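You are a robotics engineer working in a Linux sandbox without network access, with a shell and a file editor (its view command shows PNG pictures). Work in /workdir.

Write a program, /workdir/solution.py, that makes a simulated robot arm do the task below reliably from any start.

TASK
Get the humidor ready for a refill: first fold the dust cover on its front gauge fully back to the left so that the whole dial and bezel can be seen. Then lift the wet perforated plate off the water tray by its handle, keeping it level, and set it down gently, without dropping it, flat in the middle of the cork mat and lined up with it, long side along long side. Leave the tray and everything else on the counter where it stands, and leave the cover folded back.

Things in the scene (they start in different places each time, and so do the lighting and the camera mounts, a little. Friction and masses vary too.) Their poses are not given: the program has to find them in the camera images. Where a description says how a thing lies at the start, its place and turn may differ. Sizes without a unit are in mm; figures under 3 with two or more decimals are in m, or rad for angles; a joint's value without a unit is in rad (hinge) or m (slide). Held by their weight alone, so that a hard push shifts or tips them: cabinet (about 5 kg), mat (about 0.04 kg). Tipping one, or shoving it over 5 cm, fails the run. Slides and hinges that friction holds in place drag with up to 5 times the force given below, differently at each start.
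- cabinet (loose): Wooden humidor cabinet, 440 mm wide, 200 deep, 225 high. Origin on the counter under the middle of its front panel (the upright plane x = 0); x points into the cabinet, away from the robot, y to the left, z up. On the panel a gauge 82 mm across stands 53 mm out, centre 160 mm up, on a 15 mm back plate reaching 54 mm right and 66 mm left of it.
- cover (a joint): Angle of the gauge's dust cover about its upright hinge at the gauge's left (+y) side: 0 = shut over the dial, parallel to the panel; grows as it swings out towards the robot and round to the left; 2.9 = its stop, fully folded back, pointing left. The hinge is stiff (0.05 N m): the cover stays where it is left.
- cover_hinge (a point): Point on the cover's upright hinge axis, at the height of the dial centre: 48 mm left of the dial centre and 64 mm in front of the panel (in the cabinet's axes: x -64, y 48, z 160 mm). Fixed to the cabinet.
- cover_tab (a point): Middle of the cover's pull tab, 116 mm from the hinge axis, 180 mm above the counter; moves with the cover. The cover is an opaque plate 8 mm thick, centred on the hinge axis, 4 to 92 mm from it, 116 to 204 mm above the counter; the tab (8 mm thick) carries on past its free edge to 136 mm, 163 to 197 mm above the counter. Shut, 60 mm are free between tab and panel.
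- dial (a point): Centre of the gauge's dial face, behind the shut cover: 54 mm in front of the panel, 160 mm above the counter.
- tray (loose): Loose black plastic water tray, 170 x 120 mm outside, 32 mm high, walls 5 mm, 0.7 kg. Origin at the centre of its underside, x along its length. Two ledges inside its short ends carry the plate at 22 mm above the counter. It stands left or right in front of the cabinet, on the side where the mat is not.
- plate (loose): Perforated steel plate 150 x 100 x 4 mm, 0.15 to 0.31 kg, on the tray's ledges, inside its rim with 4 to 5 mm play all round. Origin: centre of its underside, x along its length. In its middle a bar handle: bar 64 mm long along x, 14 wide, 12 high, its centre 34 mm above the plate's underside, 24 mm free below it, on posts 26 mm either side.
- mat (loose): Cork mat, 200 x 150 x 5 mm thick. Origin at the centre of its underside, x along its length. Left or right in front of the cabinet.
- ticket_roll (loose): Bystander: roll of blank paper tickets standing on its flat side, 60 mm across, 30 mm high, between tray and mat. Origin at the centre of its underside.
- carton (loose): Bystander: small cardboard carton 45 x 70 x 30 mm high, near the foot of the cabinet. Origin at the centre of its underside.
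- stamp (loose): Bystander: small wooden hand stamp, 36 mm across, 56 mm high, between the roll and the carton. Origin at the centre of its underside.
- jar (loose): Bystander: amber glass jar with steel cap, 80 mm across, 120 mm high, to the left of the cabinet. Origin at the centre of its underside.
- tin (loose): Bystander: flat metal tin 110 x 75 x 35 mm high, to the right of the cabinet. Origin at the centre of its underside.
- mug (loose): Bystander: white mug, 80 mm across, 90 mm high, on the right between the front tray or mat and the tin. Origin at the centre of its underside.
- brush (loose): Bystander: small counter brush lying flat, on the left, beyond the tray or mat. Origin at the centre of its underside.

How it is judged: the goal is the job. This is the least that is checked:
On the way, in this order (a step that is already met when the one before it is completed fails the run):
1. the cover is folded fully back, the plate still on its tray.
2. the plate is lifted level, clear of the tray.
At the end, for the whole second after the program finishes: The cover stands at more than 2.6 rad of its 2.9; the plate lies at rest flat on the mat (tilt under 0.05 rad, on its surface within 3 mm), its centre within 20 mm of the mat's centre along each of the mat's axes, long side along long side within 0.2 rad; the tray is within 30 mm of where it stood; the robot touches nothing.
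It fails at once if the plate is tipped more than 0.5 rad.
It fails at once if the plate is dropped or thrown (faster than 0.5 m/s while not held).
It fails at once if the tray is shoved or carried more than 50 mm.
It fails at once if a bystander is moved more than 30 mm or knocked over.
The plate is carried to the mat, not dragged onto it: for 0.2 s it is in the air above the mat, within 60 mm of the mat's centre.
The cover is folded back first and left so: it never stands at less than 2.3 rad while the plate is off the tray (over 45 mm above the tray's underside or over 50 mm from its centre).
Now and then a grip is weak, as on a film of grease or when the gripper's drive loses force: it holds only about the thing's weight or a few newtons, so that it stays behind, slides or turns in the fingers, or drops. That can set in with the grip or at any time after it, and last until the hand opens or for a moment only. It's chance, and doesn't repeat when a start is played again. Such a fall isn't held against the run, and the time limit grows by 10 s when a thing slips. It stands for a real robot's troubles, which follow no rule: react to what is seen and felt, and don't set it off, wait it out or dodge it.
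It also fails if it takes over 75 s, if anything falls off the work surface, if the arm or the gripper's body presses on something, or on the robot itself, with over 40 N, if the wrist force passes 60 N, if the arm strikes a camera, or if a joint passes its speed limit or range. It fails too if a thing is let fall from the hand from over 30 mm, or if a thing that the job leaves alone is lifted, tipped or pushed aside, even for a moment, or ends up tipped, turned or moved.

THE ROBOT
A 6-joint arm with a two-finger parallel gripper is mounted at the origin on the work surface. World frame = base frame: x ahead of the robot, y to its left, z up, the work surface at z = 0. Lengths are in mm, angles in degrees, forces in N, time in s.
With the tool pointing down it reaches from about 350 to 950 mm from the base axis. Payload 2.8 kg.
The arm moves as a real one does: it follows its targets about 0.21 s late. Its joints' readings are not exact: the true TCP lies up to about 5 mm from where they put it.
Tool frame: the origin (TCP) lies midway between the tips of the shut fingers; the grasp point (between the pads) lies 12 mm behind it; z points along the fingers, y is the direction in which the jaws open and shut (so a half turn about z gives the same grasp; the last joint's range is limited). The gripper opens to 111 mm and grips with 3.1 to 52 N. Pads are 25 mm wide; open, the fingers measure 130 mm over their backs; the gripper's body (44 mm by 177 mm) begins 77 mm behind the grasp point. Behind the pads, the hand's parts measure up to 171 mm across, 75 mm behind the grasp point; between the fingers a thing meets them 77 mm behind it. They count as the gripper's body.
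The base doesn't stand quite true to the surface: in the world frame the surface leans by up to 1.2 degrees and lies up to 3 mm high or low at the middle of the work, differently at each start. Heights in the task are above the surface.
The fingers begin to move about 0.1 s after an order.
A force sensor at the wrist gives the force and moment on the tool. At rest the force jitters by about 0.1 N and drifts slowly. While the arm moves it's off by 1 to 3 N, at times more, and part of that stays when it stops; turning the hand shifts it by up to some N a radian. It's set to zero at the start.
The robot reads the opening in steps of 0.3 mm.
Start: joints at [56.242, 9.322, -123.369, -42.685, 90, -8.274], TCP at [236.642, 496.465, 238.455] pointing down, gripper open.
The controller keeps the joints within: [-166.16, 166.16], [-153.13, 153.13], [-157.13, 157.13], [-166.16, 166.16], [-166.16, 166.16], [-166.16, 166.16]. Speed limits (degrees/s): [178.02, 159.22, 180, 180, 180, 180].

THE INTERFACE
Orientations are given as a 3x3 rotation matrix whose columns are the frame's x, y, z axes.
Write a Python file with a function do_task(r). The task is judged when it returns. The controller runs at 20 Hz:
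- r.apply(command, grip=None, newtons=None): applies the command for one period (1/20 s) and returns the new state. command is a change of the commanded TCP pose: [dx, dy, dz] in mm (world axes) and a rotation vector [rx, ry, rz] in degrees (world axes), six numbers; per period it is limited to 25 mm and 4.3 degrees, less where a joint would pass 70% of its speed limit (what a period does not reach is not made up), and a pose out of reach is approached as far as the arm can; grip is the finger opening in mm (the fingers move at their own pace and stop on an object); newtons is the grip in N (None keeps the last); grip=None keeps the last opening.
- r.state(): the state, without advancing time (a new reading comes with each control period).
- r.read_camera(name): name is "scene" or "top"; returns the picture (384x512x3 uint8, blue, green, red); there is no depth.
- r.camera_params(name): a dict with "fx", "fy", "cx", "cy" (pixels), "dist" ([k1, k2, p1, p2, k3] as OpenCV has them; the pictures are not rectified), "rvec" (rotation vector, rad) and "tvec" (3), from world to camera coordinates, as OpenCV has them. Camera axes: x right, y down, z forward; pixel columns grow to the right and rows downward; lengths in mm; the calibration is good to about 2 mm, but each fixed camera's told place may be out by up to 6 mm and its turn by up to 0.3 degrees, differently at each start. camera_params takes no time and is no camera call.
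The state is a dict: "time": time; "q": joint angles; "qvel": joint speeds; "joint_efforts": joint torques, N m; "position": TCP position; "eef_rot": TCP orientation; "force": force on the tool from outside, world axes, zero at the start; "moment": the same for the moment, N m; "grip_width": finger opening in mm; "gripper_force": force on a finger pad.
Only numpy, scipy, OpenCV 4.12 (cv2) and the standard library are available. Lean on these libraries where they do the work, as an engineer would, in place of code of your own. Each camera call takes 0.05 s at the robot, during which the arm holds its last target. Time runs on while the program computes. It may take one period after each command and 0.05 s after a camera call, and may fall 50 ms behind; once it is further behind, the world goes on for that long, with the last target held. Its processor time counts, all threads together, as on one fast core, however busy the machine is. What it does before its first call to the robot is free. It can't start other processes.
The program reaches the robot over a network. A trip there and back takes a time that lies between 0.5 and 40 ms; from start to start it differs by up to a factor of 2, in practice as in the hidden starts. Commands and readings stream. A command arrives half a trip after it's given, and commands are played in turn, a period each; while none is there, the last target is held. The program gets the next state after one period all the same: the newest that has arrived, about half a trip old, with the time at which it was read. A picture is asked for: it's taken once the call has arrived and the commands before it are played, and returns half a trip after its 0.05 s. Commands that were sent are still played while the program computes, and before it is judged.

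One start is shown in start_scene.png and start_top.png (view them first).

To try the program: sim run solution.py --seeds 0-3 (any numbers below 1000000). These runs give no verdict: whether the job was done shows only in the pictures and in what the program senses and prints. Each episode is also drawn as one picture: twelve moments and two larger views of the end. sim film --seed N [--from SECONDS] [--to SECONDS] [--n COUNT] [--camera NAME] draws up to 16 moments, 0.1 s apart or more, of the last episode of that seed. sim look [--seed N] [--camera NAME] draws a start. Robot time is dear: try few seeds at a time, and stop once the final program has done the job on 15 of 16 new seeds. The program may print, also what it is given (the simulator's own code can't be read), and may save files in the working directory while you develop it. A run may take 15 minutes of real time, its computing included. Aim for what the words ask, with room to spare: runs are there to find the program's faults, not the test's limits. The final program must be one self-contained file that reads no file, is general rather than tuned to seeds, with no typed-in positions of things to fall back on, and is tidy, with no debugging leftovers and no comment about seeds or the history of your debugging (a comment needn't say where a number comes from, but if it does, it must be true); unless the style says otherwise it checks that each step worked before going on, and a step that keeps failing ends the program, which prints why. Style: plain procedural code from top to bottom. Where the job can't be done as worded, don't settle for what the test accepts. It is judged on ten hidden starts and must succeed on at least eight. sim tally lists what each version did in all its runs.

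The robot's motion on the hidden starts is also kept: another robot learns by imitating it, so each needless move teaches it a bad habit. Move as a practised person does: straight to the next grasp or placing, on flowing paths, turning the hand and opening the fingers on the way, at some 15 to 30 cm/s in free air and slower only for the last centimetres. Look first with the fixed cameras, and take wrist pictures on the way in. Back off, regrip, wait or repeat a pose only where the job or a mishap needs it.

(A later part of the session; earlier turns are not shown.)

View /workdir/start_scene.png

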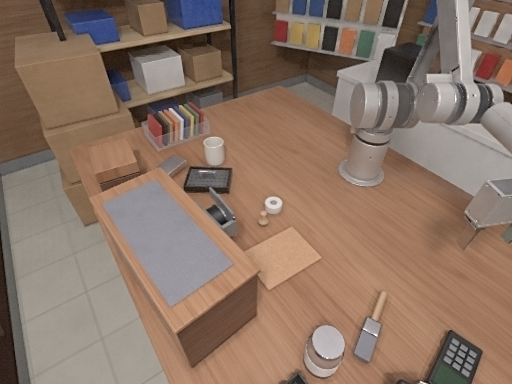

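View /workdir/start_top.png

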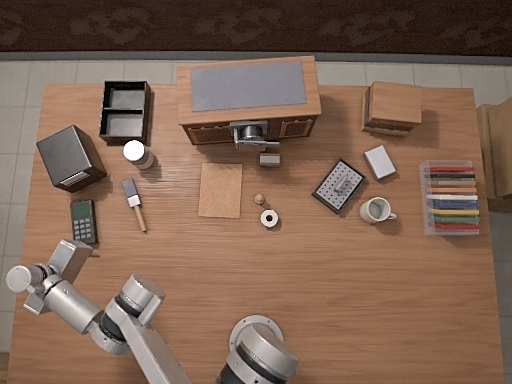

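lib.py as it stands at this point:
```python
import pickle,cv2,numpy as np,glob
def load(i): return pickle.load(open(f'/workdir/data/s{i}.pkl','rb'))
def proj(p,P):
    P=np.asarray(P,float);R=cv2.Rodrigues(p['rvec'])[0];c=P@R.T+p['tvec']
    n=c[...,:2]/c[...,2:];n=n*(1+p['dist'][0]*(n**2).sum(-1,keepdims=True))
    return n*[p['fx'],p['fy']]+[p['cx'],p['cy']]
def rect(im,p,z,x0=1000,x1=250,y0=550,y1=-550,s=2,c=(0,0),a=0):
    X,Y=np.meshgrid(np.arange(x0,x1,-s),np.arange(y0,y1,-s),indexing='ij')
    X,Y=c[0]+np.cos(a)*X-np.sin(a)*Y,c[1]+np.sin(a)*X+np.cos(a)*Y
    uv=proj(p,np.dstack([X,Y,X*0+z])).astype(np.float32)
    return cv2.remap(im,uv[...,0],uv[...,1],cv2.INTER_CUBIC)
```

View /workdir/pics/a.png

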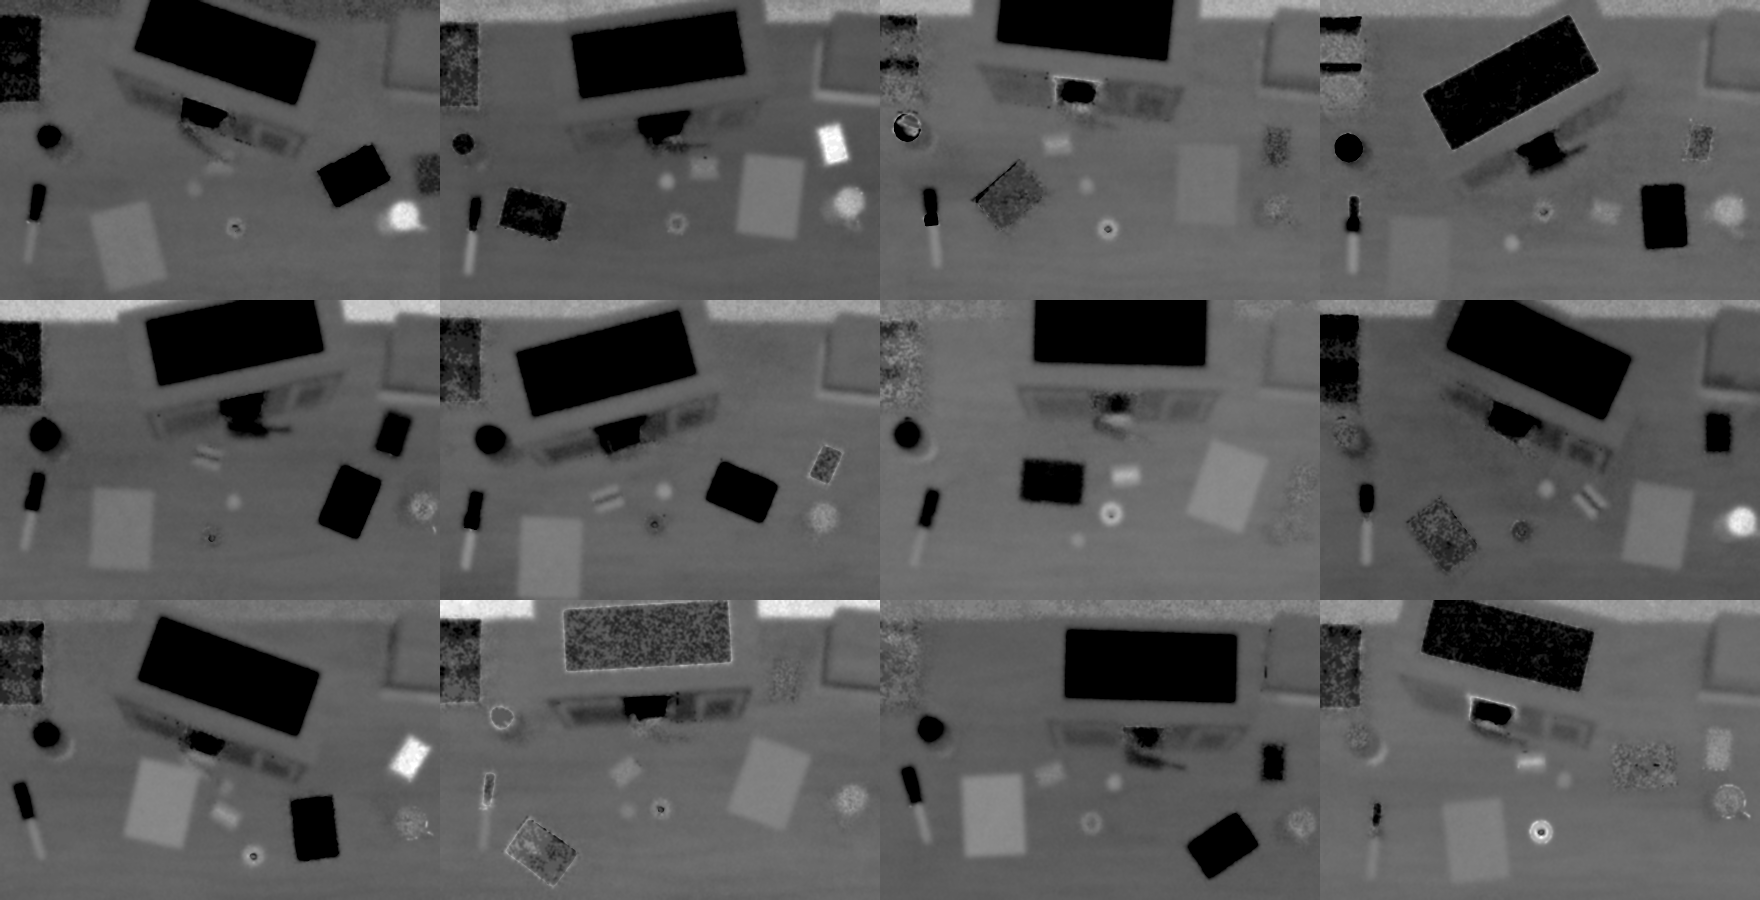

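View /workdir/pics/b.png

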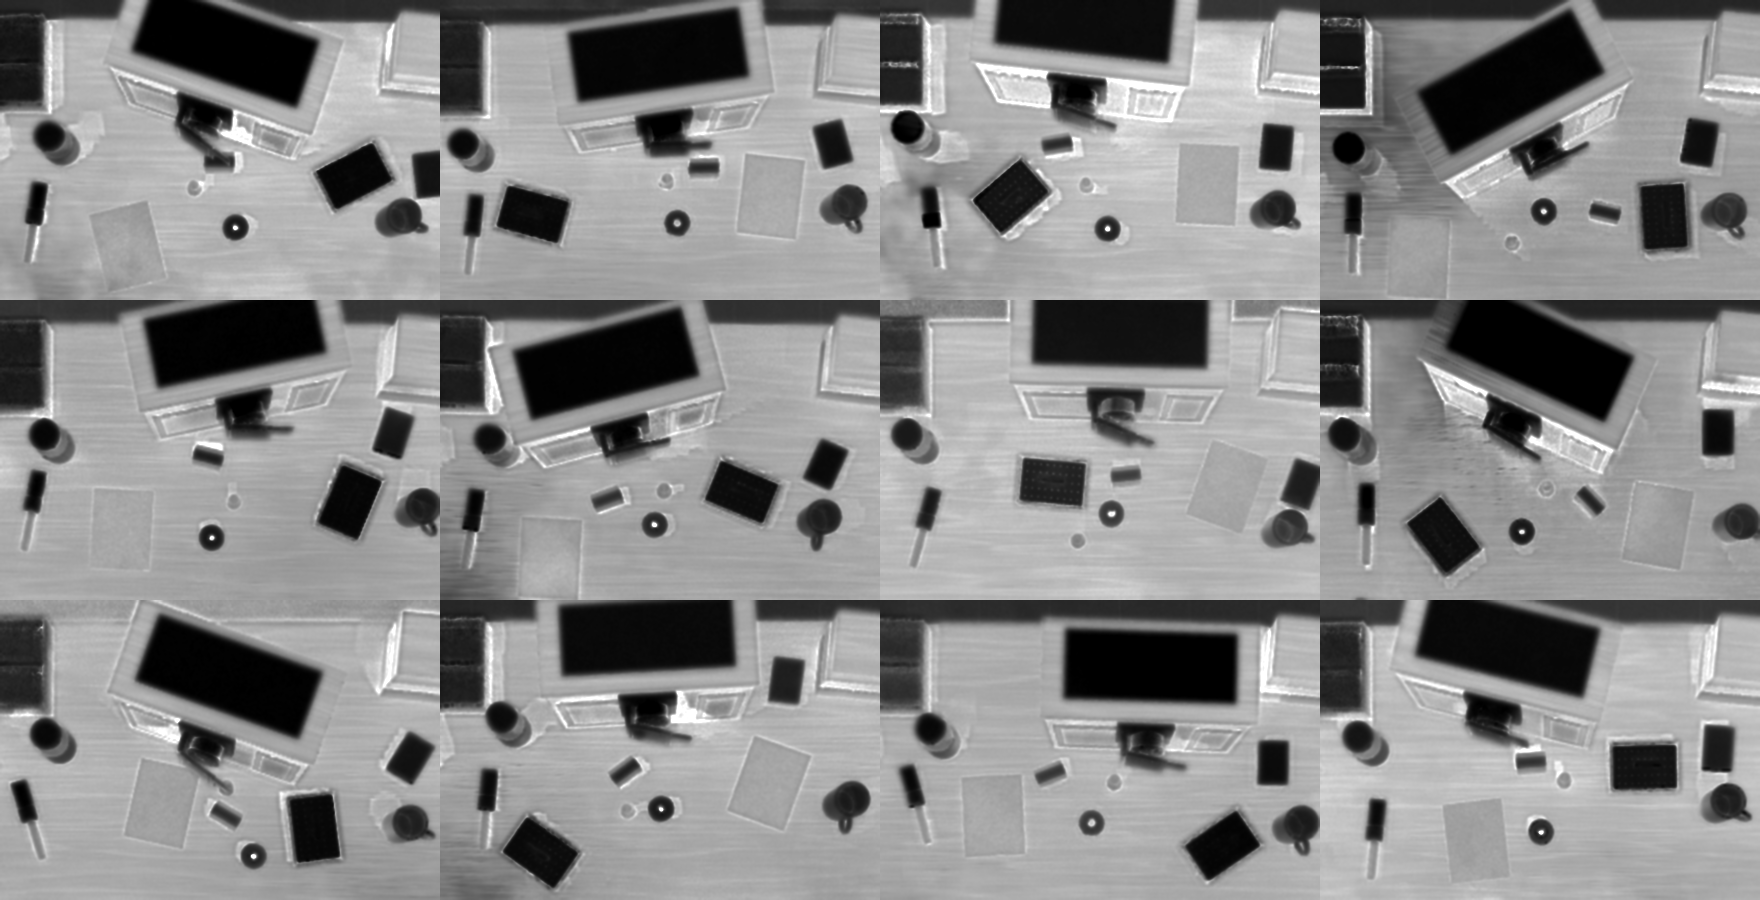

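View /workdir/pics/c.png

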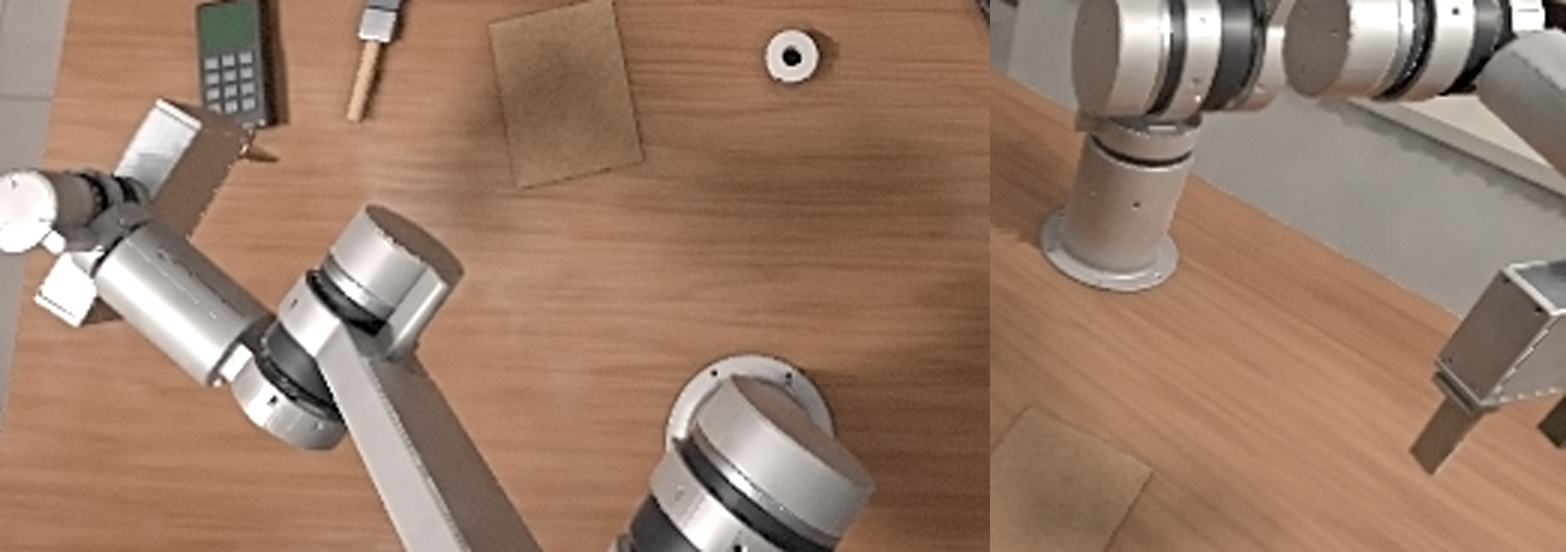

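```bash
cd /workdir; cat > per.py <<'E'
import cv2, numpy as np
from scipy.optimize import least_squares
from scipy.ndimage import map_coordinates
from lib import proj, load
def rot(a): return np.array([[np.cos(a),-np.sin(a)],[np.sin(a),np.cos(a)]])
def place(pose,xy,z):
    w=np.asarray(xy)@rot(pose[2]).T+pose[:2]
    return np.concatenate([w,np.full(w.shape[:-1]+(1,),z)],-1)
def sample(im,p,P):
    uv=proj(p,P).astype(np.float32)
    return cv2.remap(im.astype(np.float32),uv[...,0],uv[...,1],cv2.INTER_LINEAR,borderMode=cv2.BORDER_REPLICATE)
def grid(x0,x1,y0,y1,s): return np.stack(np.meshgrid(np.arange(x0,x1,s),np.arange(y0,y1,s),indexing='ij'),-1)
def inlay(im,p):
    g=grid(400,1100,-450,450,2.);v=sample(im,p,place(np.zeros(3),g,225))
    m=((v[...,2]-v[...,0])/(v[...,2]+1)<.22).astype(np.uint8)
    m=cv2.morphologyEx(m,cv2.MORPH_OPEN,np.ones((5,5)))
    best=[]
    for c in cv2.findContours(m,cv2.RETR_LIST,cv2.CHAIN_APPROX_NONE)[0]:
        (a,b),(w,h),t=cv2.minAreaRect(c)
        if 300<2*max(w,h)<400 and 100<2*min(w,h)<180:
            q=cv2.boxPoints(((a,b),(w,h),t))[:,::-1]*2+g[0,0]
            e=q[1]-q[0] if np.linalg.norm(q[1]-q[0])<np.linalg.norm(q[2]-q[1]) else q[2]-q[1]
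            best.append((np.r_[q.mean(0),np.arctan(e[1]/e[0])],2*min(w,h),2*max(w,h)))
    return best
if __name__=='__main__':
    from lib import rect
    acc=[];acc2=[]
    for i in range(12):
        d=load(i)
        for c in ('top','scene'):
            b=inlay(d[c],d[c+'_p']);print(i,c,[(x[0].round(3),round(x[1]),round(x[2])) for x in b])
            if c=='top':
                po=b[0][0]
                acc.append(rect(d[c],d[c+'_p'],225,150,-300,280,-280,.5,po[:2],po[2]).astype(float))
                acc2.append(rect(d[c],d[c+'_p'],204,150,-300,280,-280,.5,po[:2],po[2]).astype(float))
    cv2.imwrite('pics/a.png',np.mean(acc,0))
E
python3 per.py
```

View /workdir/pics/a.png

```text
0 top [(array([ 7.75071e+02, -1.41600e+01, -3.30000e-01]), 149, 361)]
0 scene [(array([ 7.695e+02, -2.050e+01, -3.220e-01]), 151, 359)]
1 top [(array([7.59344e+02, 6.68100e+00, 1.47000e-01]), 146, 355)]
1 scene [(array([7.71454e+02, 7.07000e+00, 1.54000e-01]), 150, 357), (array([ 5.83024e+02, -2.95612e+02, -2.94000e-01]), 106, 317)]
2 top [(array([ 8.2945e+02,  2.5564e+01, -1.1500e-01]), 148, 360)]
2 scene [(array([ 8.19952e+02,  2.78670e+01, -1.03000e-01]), 150, 354)]
3 top [(array([7.01066e+02, 5.81430e+01, 4.92000e-01]), 156, 366)]
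3 scene [(array([6.99145e+02, 5.74770e+01, 4.90000e-01]), 151, 365)]
4 top [(array([ 8.01523e+02, -3.17320e+01,  2.07000e-01]), 148, 357)]
4 scene [(array([ 8.02339e+02, -3.67890e+01,  2.12000e-01]), 153, 366)]
5 top [(array([7.40731e+02, 1.06339e+02, 2.57000e-01]), 150, 360)]
5 scene [(array([7.41339e+02, 1.03080e+02, 2.76000e-01]), 154, 363)]
6 top [(array([ 8.07552e+02, -4.19390e+01, -2.50000e-02]), 147, 357)]
6 scene [(array([ 8.1085e+02, -4.4975e+01, -2.2000e-02]), 150, 361)]
7 top []
Traceback (most recent call last):
  File "/workdir/per.py", line 33, in <module>
    po=b[0][0]
       ~^^^
IndexError: list index out of range
```

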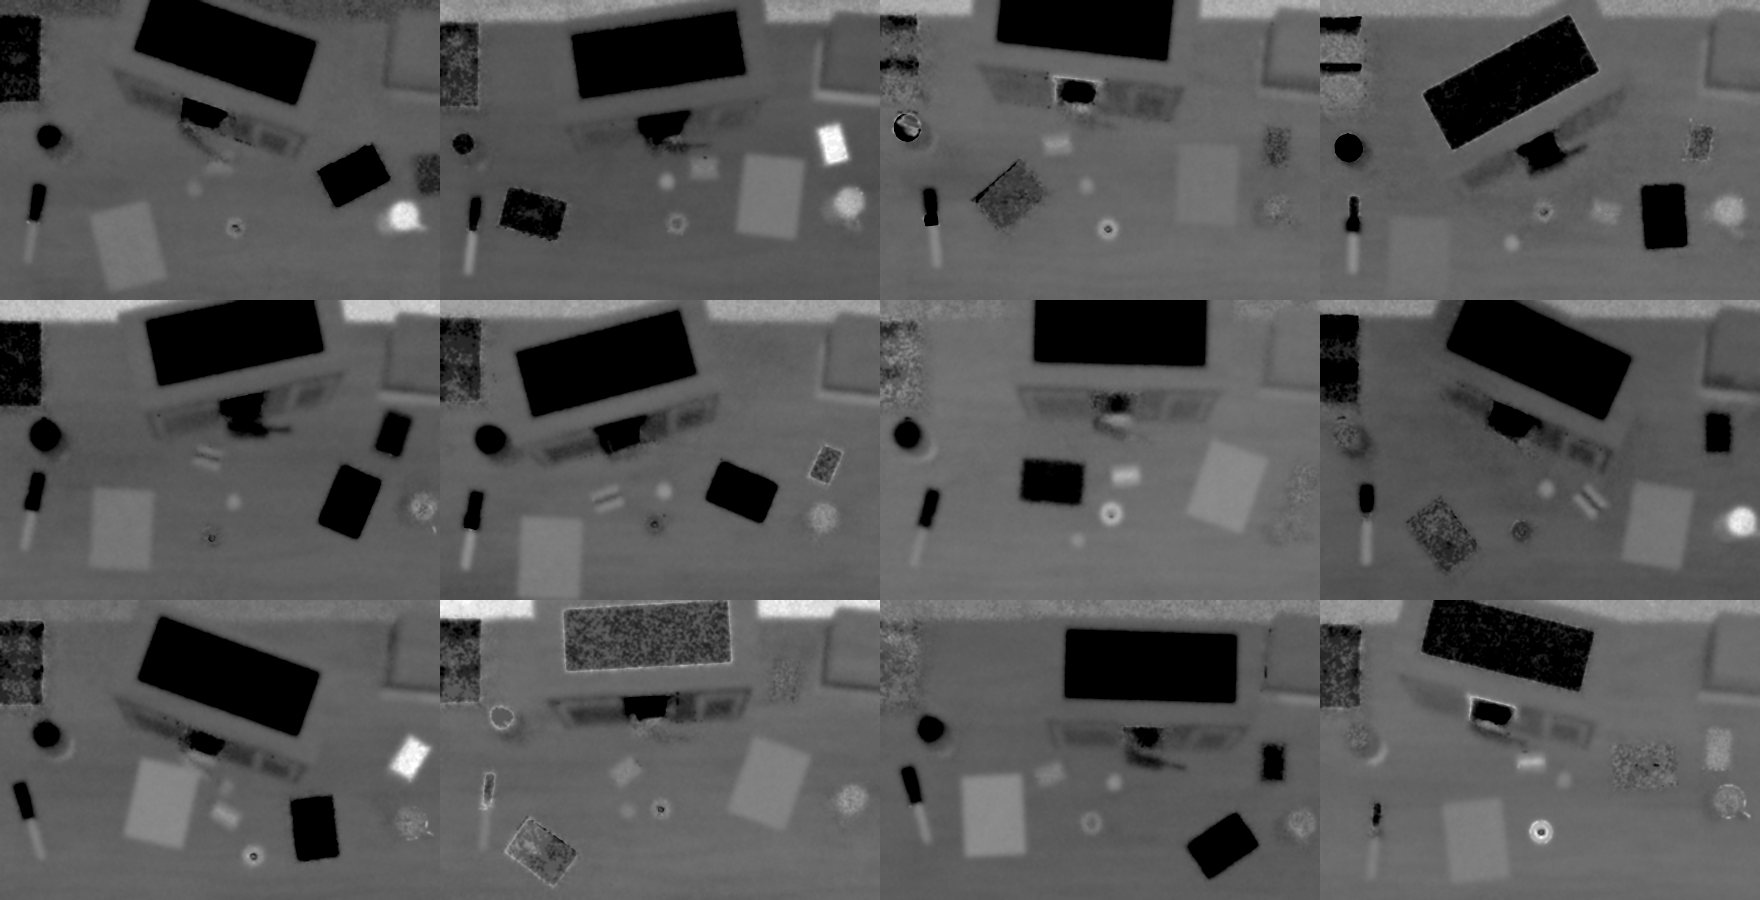

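```bash
cd /workdir; cat > per.py <<'E'
import cv2
import numpy as np
from scipy.optimize import least_squares
from scipy.spatial.transform import Rotation

# Flat rectangles seen by the cameras: size along own x, size along own y, height of the face.
INLAY = (150.0, 360.0, 226.0)
PLATE = (150.0, 100.0, 26.0)
MAT = (200.0, 150.0, 5.0)
INLAY_DEPTH = 100.0
HINGE = np.array([-64.0, 48.0])

def turn(angle):
    c, s = np.cos(angle), np.sin(angle)
    return np.array([[c, -s], [s, c]])

def to_world(pose, xy):
    return np.asarray(xy) @ turn(pose[2]).T + pose[:2]

def to_local(pose, xy):
    return (np.asarray(xy) - pose[:2]) @ turn(pose[2])

def on_surface(surface, xy, height):
    z = height + surface[0] + (xy - [600.0, 0.0]) @ surface[1:]
    return np.concatenate([xy, z[..., None]], axis=-1)

def make_camera(p):
    rotation = cv2.Rodrigues(np.asarray(p["rvec"], float))[0]
    return dict(p, R=rotation, eye=-rotation.T @ np.asarray(p["tvec"], float))

def project(cam, points):
    c = (points - cam["eye"]) @ cam["R"].T
    n = c[..., :2] / c[..., 2:]
    n = n * (1 + cam["dist"][0] * (n ** 2).sum(-1, keepdims=True))
    return n * [cam["fx"], cam["fy"]] + [cam["cx"], cam["cy"]]

def sample(image, pixels):
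    return cv2.remap(image, pixels.astype(np.float32), None, cv2.INTER_LINEAR, borderMode=cv2.BORDER_REPLICATE)

def features(picture):
    b, g, r = cv2.split(picture.astype(np.float32) + 1)
    sat = (r - b) / r
    bs, gs, rs = (cv2.GaussianBlur(c, (0, 0), 0.8) for c in (b, g, r))
    hue = (gs - bs) / np.maximum(rs - bs, 8)
    wood = np.median(hue[sat > 0.3])
    return {"grey": np.clip(1 - sat / 0.4, 0, 1),
            "light": np.log(b + g + r + 30),
            "cork": np.where(rs - bs > 0.25 * rs, np.clip((hue - wood) / 0.1, -0.3, 1.2), 0).astype(np.float32)}

def find_rectangle(cam, image, shape, area, yaws, band, surface=np.zeros(3), step=4.0):
    """Best pose of a rectangle that is brighter than the band around it along all four sides."""
    (x0, x1), (y0, y1) = area
    centre = np.array([x0 + x1, y0 + y1]) / 2
    ...
E
cat > per.py <<'E'
import cv2
import numpy as np
from scipy.optimize import least_squares

INLAY = (150.0, 360.0, 226.0)
PLATE = (150.0, 100.0, 26.0)
MAT = (200.0, 150.0, 5.0)
INLAY_DEPTH = 100.0
HINGE = np.array([-64.0, 48.0])
WORK_MIDDLE = np.array([600.0, 0.0])
CELL = 4.0

def turn(angle):
    c, s = np.cos(angle), np.sin(angle)
    return np.array([[c, -s], [s, c]])

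def to_world(pose, xy):
    return np.asarray(xy) @ turn(pose[2]).T + pose[:2]

def to_local(pose, xy):
    return (np.asarray(xy) - pose[:2]) @ turn(pose[2])

def above(surface, xy, height):
    z = height + surface[0] + (xy - WORK_MIDDLE) @ surface[1:]
    return np.concatenate([xy, np.asarray(z)[..., None]], axis=-1)

def make_camera(p):
    rotation = cv2.Rodrigues(np.asarray(p["rvec"], float))[0]
    return dict(p, R=rotation, eye=-rotation.T @ np.asarray(p["tvec"], float))

def project(cam, points):
    c = (points - cam["eye"]) @ cam["R"].T
    n = c[..., :2] / c[..., 2:]
    n = n * (1 + cam["dist"][0] * (n ** 2).sum(-1, keepdims=True))
    return n * [cam["fx"], cam["fy"]] + [cam["cx"], cam["cy"]]

def sample(image, pixels):
    return cv2.remap(image, pixels.astype(np.float32), None, cv2.INTER_LINEAR, borderMode=cv2.BORDER_REPLICATE)

def features(picture):
    b, g, r = cv2.split(picture.astype(np.float32) + 1)
    sat = (r - b) / r
    grey = np.clip(1 - sat / 0.45, 0, 1)
    light = (b + g + r) / 3
    b, g, r = (cv2.GaussianBlur(c, (0, 0), 0.8) for c in (b, g, r))
    hue = (g - b) / np.maximum(r - b, 8)
    wood = np.median(hue[sat > 0.35])
    cork = np.clip((hue - wood) / 0.1, -0.5, 1.5) * (r - b > 0.3 * r)
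    return {"grey": grey, "light": light / np.median(light), "cork": cork}

def side_contrast(view, size, band):
    """For a rectangle centred on each cell: inner minus outer mean along each of its four sides."""
    out = []
    for axis in (0, 1):
        kernel = [0, 0]
        kernel[axis], kernel[1 - axis] = band, int(size[1 - axis] / CELL) | 1
        mean = cv2.blur(view, tuple(kernel[::-1]))
        inner = int(round(size[axis] / CELL / 2 - band / 2))
        for sign in (1, -1):
            out.append(np.roll(mean, sign * inner, axis) - np.roll(mean, sign * (inner + band), axis))
    return np.array(out)

def find_rectangle(cam, cues, height, yaws, centre, reach):
    cells = np.arange(-reach - 200, reach + 200, CELL)
    grid = np.stack(np.meshgrid(cells, cells, indexing="ij"), axis=-1)
    frame = np.array([*centre, 0.0])
    pixels = project(cam, above(np.zeros(3), to_world(frame, grid), height))
    views = [sample(c[0], pixels) for c in cues]
    mid = (200 + reach) / CELL
    allowed = np.linalg.norm(grid, axis=-1) < reach
    best = (-np.inf, None)
    for yaw in yaws:
        warp = cv2.getRotationMatrix2D((mid, mid), -np.degrees(yaw), 1)
        score = 0
        for view, (_, size, band) in zip(views, cues):
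            sides = side_contrast(cv2.warpAffine(view, warp, view.shape), size, band)
            score = score + (sides.mean(0) + sides.min(0)) / 2
        score = np.where(allowed, score, -np.inf)
        index = np.unravel_index(score.argmax(), score.shape)
        if score[index] > best[0]:
            best = (score[index], np.r_[to_world(np.r_[centre, yaw], grid[index]), yaw])
    return best

def outline(shape, count=12):
    t = np.linspace(-0.42, 0.42, count)
    normals = np.repeat([[1.0, 0], [0, 1], [-1, 0], [0, -1]], count, axis=0)
    return (normals / 2 + normals[:, ::-1] * np.tile(t, 4)[:, None]) * shape[:2], normals

def find_edges(cam, image, surface, pose, shape, span, floor):
    points, normals = outline(shape)
    steps = np.arange(-span, span + .1, 0.5)
    along = np.linspace(-4, 4, 5)
    xy = (points[:, None, None] + normals[:, None, None] * steps[:, None, None]
          + normals[:, None, None, ::-1] * along[:, None])
    pixels = project(cam, above(surface, to_world(pose, xy), shape[2]))
    profile = sample(image, pixels.reshape(len(points), -1, 2)).reshape(xy.shape[:3]).mean(-1)
    drop = -gaussian_filter1d(profile, 3.0, axis=1, order=1, mode="nearest") * 2
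    peak = drop.argmax(1)
    weight = np.maximum(drop - 0.6 * drop.max(1, keepdims=True), 0) * (abs(steps - steps[peak, None]) < 4)
    offset = weight @ steps / (weight.sum(1) + 1e-9)
    good = (drop.max(1) > floor) & (abs(offset) < span - 1.5)
    seen = above(surface, to_world(pose, points + normals * offset[:, None]), shape[2])
    return points, normals, seen, good, offset, drop.max(1)
from scipy.ndimage import gaussian_filter1d

if __name__=='__main__':
    from lib import *
    import time
    acc=[];ims=[]
    for i in range(12):
        d=load(i);t=time.process_time()
        cam=make_camera(d['top_p']);f=features(d['top'])
        s1,cab=find_rectangle(cam,[(f['grey'],INLAY,3)],226,np.radians(np.arange(-45,46,3)),(780,0),240)
        s2,pl=find_rectangle(cam,[(f['light'],PLATE,3),(f['grey'],(170,120),3)],26,np.radians(np.arange(-90,90,4)),(520,0),460)
        s3,mat=find_rectangle(cam,[(f['cork'],MAT,5)],5,np.radians(np.arange(-90,90,4)),(520,0),460)
        print(i,np.round([s1,s2,s3],2),cab.round(2),pl.round(2),mat.round(2),round(time.process_time()-t,2))
        c0=np.r_[to_world(cab,[-100,0]),cab[2]]
        print('    in cab: plate',to_local(c0,pl[:2]).round(),round(np.degrees(pl[2]-cab[2])),'mat',to_local(c0,mat[:2]).round(),round(np.degrees(mat[2]-cab[2])))
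        im=cv2.resize(d['top'],None,fx=2,fy=2,interpolation=cv2.INTER_CUBIC)
        for po,sh in((cab,INLAY),(pl,PLATE),(mat,MAT)):
            for u in project(cam,above(np.zeros(3),to_world(po,outline(sh)[0]),sh[2])): cv2.circle(im,tuple((u*2+.5).round().astype(int)),1,(0,255,0),-1)
        ims.append(im[80:540,200:820])
        for c in('top','scene'):
          cm=make_camera(d[c+'_p']);ff=features(d[c])
          for po,sh,k in((cab,INLAY,'grey'),(pl,PLATE,'light'),(mat,MAT,'cork')):
            e=find_edges(cm,ff[k],np.zeros(3),po,sh,16 if k!='light' else 12,0)
            o=np.median(e[4].reshape(4,-1),1)
            print('      ',c,k,'size',(o[0]+o[2]).round(1),(o[1]+o[3]).round(1),'off',((o[:2]-o[2:])/2).round(1),'str',np.median(e[5].reshape(4,-1),1).round(2))
    cv2.imwrite('pics/a.png',np.vstack([np.hstack(ims[k*3:k*3+3]) for k in range(4)]))
E
python3 per.py
```

View /workdir/pics/a.png

```text
0 [0.51 0.87 0.43] [ 7.7506e+02 -1.5220e+01 -3.1000e-01] [ 555.11 -330.16   -1.08] [3.8433e+02 2.3001e+02 2.4000e-01] 0.46
    in cab: plate [ -12. -367.] -44 mat [-347.  112.] 32
       top grey size -2.0 0.4 off [-1.2  1.1] str [0.06 0.06 0.07 0.07]
       top light size 0.3 0.5 off [-2.   0.8] str [0.16 0.21 0.18 0.18]
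       top cork size 0.7 0.4 off [-0.1 -1.5] str [0.04 0.03 0.04 0.03]
       scene grey size 0.1 -1.5 off [-4.  -6.2] str [0.08 0.08 0.07 0.04]
       scene light size 2.0 2.9 off [-0.6  1.3] str [0.   0.   0.07 0.03]
       scene cork size -0.6 -0.5 off [-7.1 -3.2] str [0.04 0.04 0.02 0.03]
1 [0.44 0.76 0.6 ] [7.5899e+02 4.7700e+00 1.6000e-01] [463.7  311.59   1.29] [ 5.0706e+02 -2.7616e+02 -1.0000e-01] 0.4
    in cab: plate [-144.  349.] 65 mat [-193. -238.] -15
       top grey size -4.6 -4.8 off [-0.1  2.3] str [0.06 0.06 0.06 0.07]
       top light size -0.1 0.1 off [1.5 2.3] str [0.15 0.23 0.15 0.21]
       top cork size -0.2 0.7 off [1.7 2.4] str [0.05 0.05 0.05 0.05]
       scene grey size -1.1 -6.9 off [12.1  1.1] str [0.09 0.07 0.06 0.04]
       scene light size 0.1 0.8 off [-1.  -8.3] str [0.17 0.22 0.15 0.14]
       scene cork size -16.7 0.8 off [ 3.5 -0.4] str [0.01 0.   0.03 0.02]
2 [0.49 1.05 0.21] [ 8.271e+02  2.723e+01 -1.000e-01] [504.92 217.1   -0.87] [ 5.3877e+02 -2.6482e+02 -3.0000e-02] 0.36
    in cab: plate [-240.  155.] -44 mat [-156. -321.] 4
       top grey size -3.6 0.6 off [ 2.1 -1. ] str [0.05 0.06 0.07 0.07]
       top light size 0.8 0.7 off [-1.3  1.7] str [0.24 0.33 0.33 0.25]
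       top cork size -2.3 -0.2 off [ 0.5 -0.8] str [0.02 0.02 0.02 0.02]
       scene grey size -2.0 -7.9 off [-7.3  1.1] str [0.09 0.09 0.08 0.05]
       scene light size 0.9 0.2 off [-7.4 -5.3] str [0.19 0.16 0.17 0.19]
       scene cork size -10.5 -5.3 off [-6.8  4.9] str [0.01 0.02 0.01 0.01]
3 [0.41 0.82 0.17] [7.0266e+02 5.4870e+01 4.7000e-01] [ 4.5452e+02 -3.0247e+02  3.0000e-02] [ 3.5844e+02  3.0182e+02 -3.0000e-02] 0.35
    in cab: plate [-283. -206.] -25 mat [-95. 376.] -29
       top grey size 0.5 1.3 off [-0.2  1.7] str [0.06 0.05 0.07 0.07]
       top light size 0.4 0.6 off [ 2.  -0.8] str [0.22 0.13 0.22 0.2 ]
       top cork size 2.0 -1.1 off [-0.3  1.3] str [0.02 0.02 0.01 0.01]
       scene grey size -1.1 2.5 off [-1.1  4.8] str [0.08 0.08 0.06 0.06]
       scene light size -2.3 -1.5 off [7.4 8.7] str [0.06 0.03 0.06 0.06]
       scene cork size -0.6 -2.5 off [2.  8.6] str [0.01 0.02 0.01 0.01]
4 [0.46 0.88 0.43] [ 7.9922e+02 -3.2720e+01  2.1000e-01] [ 4.9142e+02 -3.1633e+02 -3.8000e-01] [ 4.2844e+02  2.4334e+02 -3.0000e-02] 0.36
    in cab: plate [-260. -213.] -34 mat [-205.  347.] -14
       top grey size -4.3 -5.0 off [1.9 0.5] str [0.06 0.06 0.06 0.06]
       top light size -1.0 0.0 off [ 0.1 -1.3] str [0.2  0.2  0.18 0.22]
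       top cork size -0.9 -1.8 off [-1.3  1.2] str [0.04 0.04 0.04 0.03]
       scene grey size 1.5 2.6 off [ 2.4 -4.3] str [0.09 0.07 0.05 0.04]
       scene light size 2.1 1.4 off [ -0.3 -10.1] str [0.07 0.05 0.08 0.02]
       scene cork size 1.0 1.2 off [-5.1 -1.2] str [0.05 0.05 0.07 0.04]
5 [0.5  0.71 0.47] [7.3942e+02 1.0508e+02 2.6000e-01] [ 514.59 -199.      1.15] [ 3.5346e+02  2.7398e+02 -3.0000e-02] 0.35
    in cab: plate [-196. -236.] 51 mat [-229.  263.] -17
       top grey size -1.4 -1.2 off [1.1 1.4] str [0.06 0.07 0.07 0.07]
       top light size -1.5 -1.7 off [ 0.4 -1. ] str [0.17 0.17 0.17 0.18]
       top cork size 2.8 3.3 off [1.4 0.7] str [0.04 0.04 0.04 0.04]
       scene grey size 0.6 -0.3 off [ 2.2 -1.7] str [0.09 0.08 0.06 0.06]
       scene light size -2.0 0.4 off [ 0.2 -7.4] str [0.01 0.11 0.09 0.04]
       scene cork size 3.3 1.8 off [-1.6 -4.3] str [0.04 0.05 0.03 0.03]
6 [0.46 0.63 0.42] [804. -40.   0.] [540.06 114.88   1.5 ] [ 5.3505e+02 -3.1612e+02 -3.1000e-01] 0.35
    in cab: plate [-164.  155.] 86 mat [-169. -276.] -18
       top grey size -1.6 -1.2 off [ 2.6 -2. ] str [0.06 0.07 0.07 0.07]
       top light size 0.1 0.5 off [ 2.  -0.7] str [0.17 0.16 0.17 0.15]
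       top cork size -2.1 -1.3 off [-1.3  0.7] str [0.03 0.04 0.03 0.04]
       scene grey size 0.0 -0.3 off [ 6.9 -4.7] str [0.09 0.08 0.07 0.04]
       scene light size 1.1 2.0 off [-1.2 -1.5] str [0.17 0.17 0.16 0.11]
       scene cork size -4.3 -6.4 off [ 0.9 -3.2] str [0.03 0.02 0.03 0.02]
7 [0.29 0.87 0.51] [ 7.5319e+02 -1.2000e+00 -4.2000e-01] [406.52 236.21   0.66] [ 4.3570e+02 -2.9382e+02 -1.7000e-01] 0.35
    in cab: plate [-313.   76.] 62 mat [ -71. -396.] 14
       top grey size -1.6 -1.6 off [ 2.3 -2.6] str [0.05 0.02 0.06 0.07]
       top light size 1.0 0.2 off [ 2.7 -0.9] str [0.25 0.2  0.2  0.28]
       top cork size 0.7 0.3 off [-0.2  2. ] str [0.04 0.04 0.05 0.04]
       scene grey size 0.8 -3.3 off [-1.9 -4.7] str [0.08 0.08 0.07 0.05]
       scene light size 0.4 0.3 off [-0.8  3.4] str [0.1  0.11 0.1  0.13]
       scene cork size 2.6 -2.5 off [-2.2 10.2] str [0.   0.02 0.03 0.02]
8 [0.49 1.02 0.63] [ 7.1338e+02 -1.7270e+01 -3.7000e-01] [ 4.2763e+02 -2.3092e+02  1.0000e-01] [ 4.9080e+02  1.4744e+02 -2.4000e-01] 0.37
    in cab: plate [ -90. -302.] 27 mat [-167.   74.] 7
       top grey size -1.9 -0.4 off [0.4 1.6] str [0.06 0.07 0.07 0.07]
       top light size 0.5 0.7 off [-0.5  0.3] str [0.22 0.24 0.31 0.28]
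       top cork size 0.9 0.9 off [ 0.5 -1. ] str [0.05 0.06 0.05 0.05]
       scene grey size -1.0 4.3 off [5.2 3.7] str [0.06 0.07 0.04 0.03]
       scene light size -0.4 6.7 off [2.3 0.7] str [0.01 0.18 0.2  0.18]
       scene cork size 0.4 0.3 off [8.4 4.2] str [0.08 0.07 0.1  0.1 ]
9 [0.46 0.86 0.43] [7.9872e+02 2.5010e+01 5.0000e-02] [367.52 293.72   0.94] [ 5.4104e+02 -2.7180e+02 -3.1000e-01] 0.36
    in cab: plate [-317.  291.] 51 mat [-173. -283.] -21
       top grey size -3.5 -2.1 off [2. 2.] str [0.05 0.07 0.07 0.07]
       top light size -0.2 0.8 off [ 1.  -0.1] str [0.27 0.22 0.18 0.22]
       top cork size 0.3 2.9 off [0.8 1.5] str [0.03 0.04 0.04 0.04]
       scene grey size -1.7 -1.9 off [-3.2  5.1] str [0.09 0.08 0.07 0.05]
       scene light size 2.2 0.2 off [-4.4  5.4] str [0.11 0.12 0.1  0.13]
       scene cork size -0.7 4.5 off [-5.8 -0.2] str [0.01 0.02 0.03 0.02]
10 [0.48 0.72 0.75] [ 732. -108.    0.] [ 386.64 -299.61   -0.94] [4.6268e+02 2.6616e+02 3.0000e-02] 0.35
    in cab: plate [-245. -192.] -54 mat [-169.  374.] 2
       top grey size -4.5 -4.4 off [3.5 0.7] str [0.06 0.06 0.07 0.07]
       top light size -0.5 0.1 off [-1.6 -1.8] str [0.16 0.15 0.13 0.16]
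       top cork size 0.3 1.4 off [-0.9  0.3] str [0.06 0.06 0.06 0.06]
       scene grey size -1.2 -5.2 off [8.1 3.5] str [0.08 0.07 0.05 0.03]
       scene light size 0.8 4.0 off [-1.5  3. ] str [0.04 0.04 0.04 0.05]
       scene cork size 4.0 0.7 off [1.  0.4] str [0.07 0.09 0.05 0.07]
11 [0.49 0.92 0.35] [ 7.8214e+02  6.9820e+01 -2.6000e-01] [ 576.   -256.     -1.57] [3.9859e+02 1.6019e+02 1.0000e-01] 0.36
    in cab: plate [ -15. -368.] -75 mat [-294.  -12.] 21
       top grey size -2.2 -2.4 off [ 0.9 -1.6] str [0.06 0.07 0.07 0.07]
       top light size 0.4 0.0 off [0.3 0.6] str [0.2  0.22 0.2  0.14]
       top cork size -0.7 -2.6 off [-0.2 -0.3] str [0.03 0.03 0.03 0.03]
       scene grey size -1.8 1.4 off [ 9.5 -2.6] str [0.09 0.1  0.08 0.05]
       scene light size -7.8 -10.4 off [-1.5  2.9] str [0.   0.   0.06 0.18]
       scene cork size -1.8 -0.4 off [ 9.7 -2.2] str [0.04 0.06 0.04 0.03]
```

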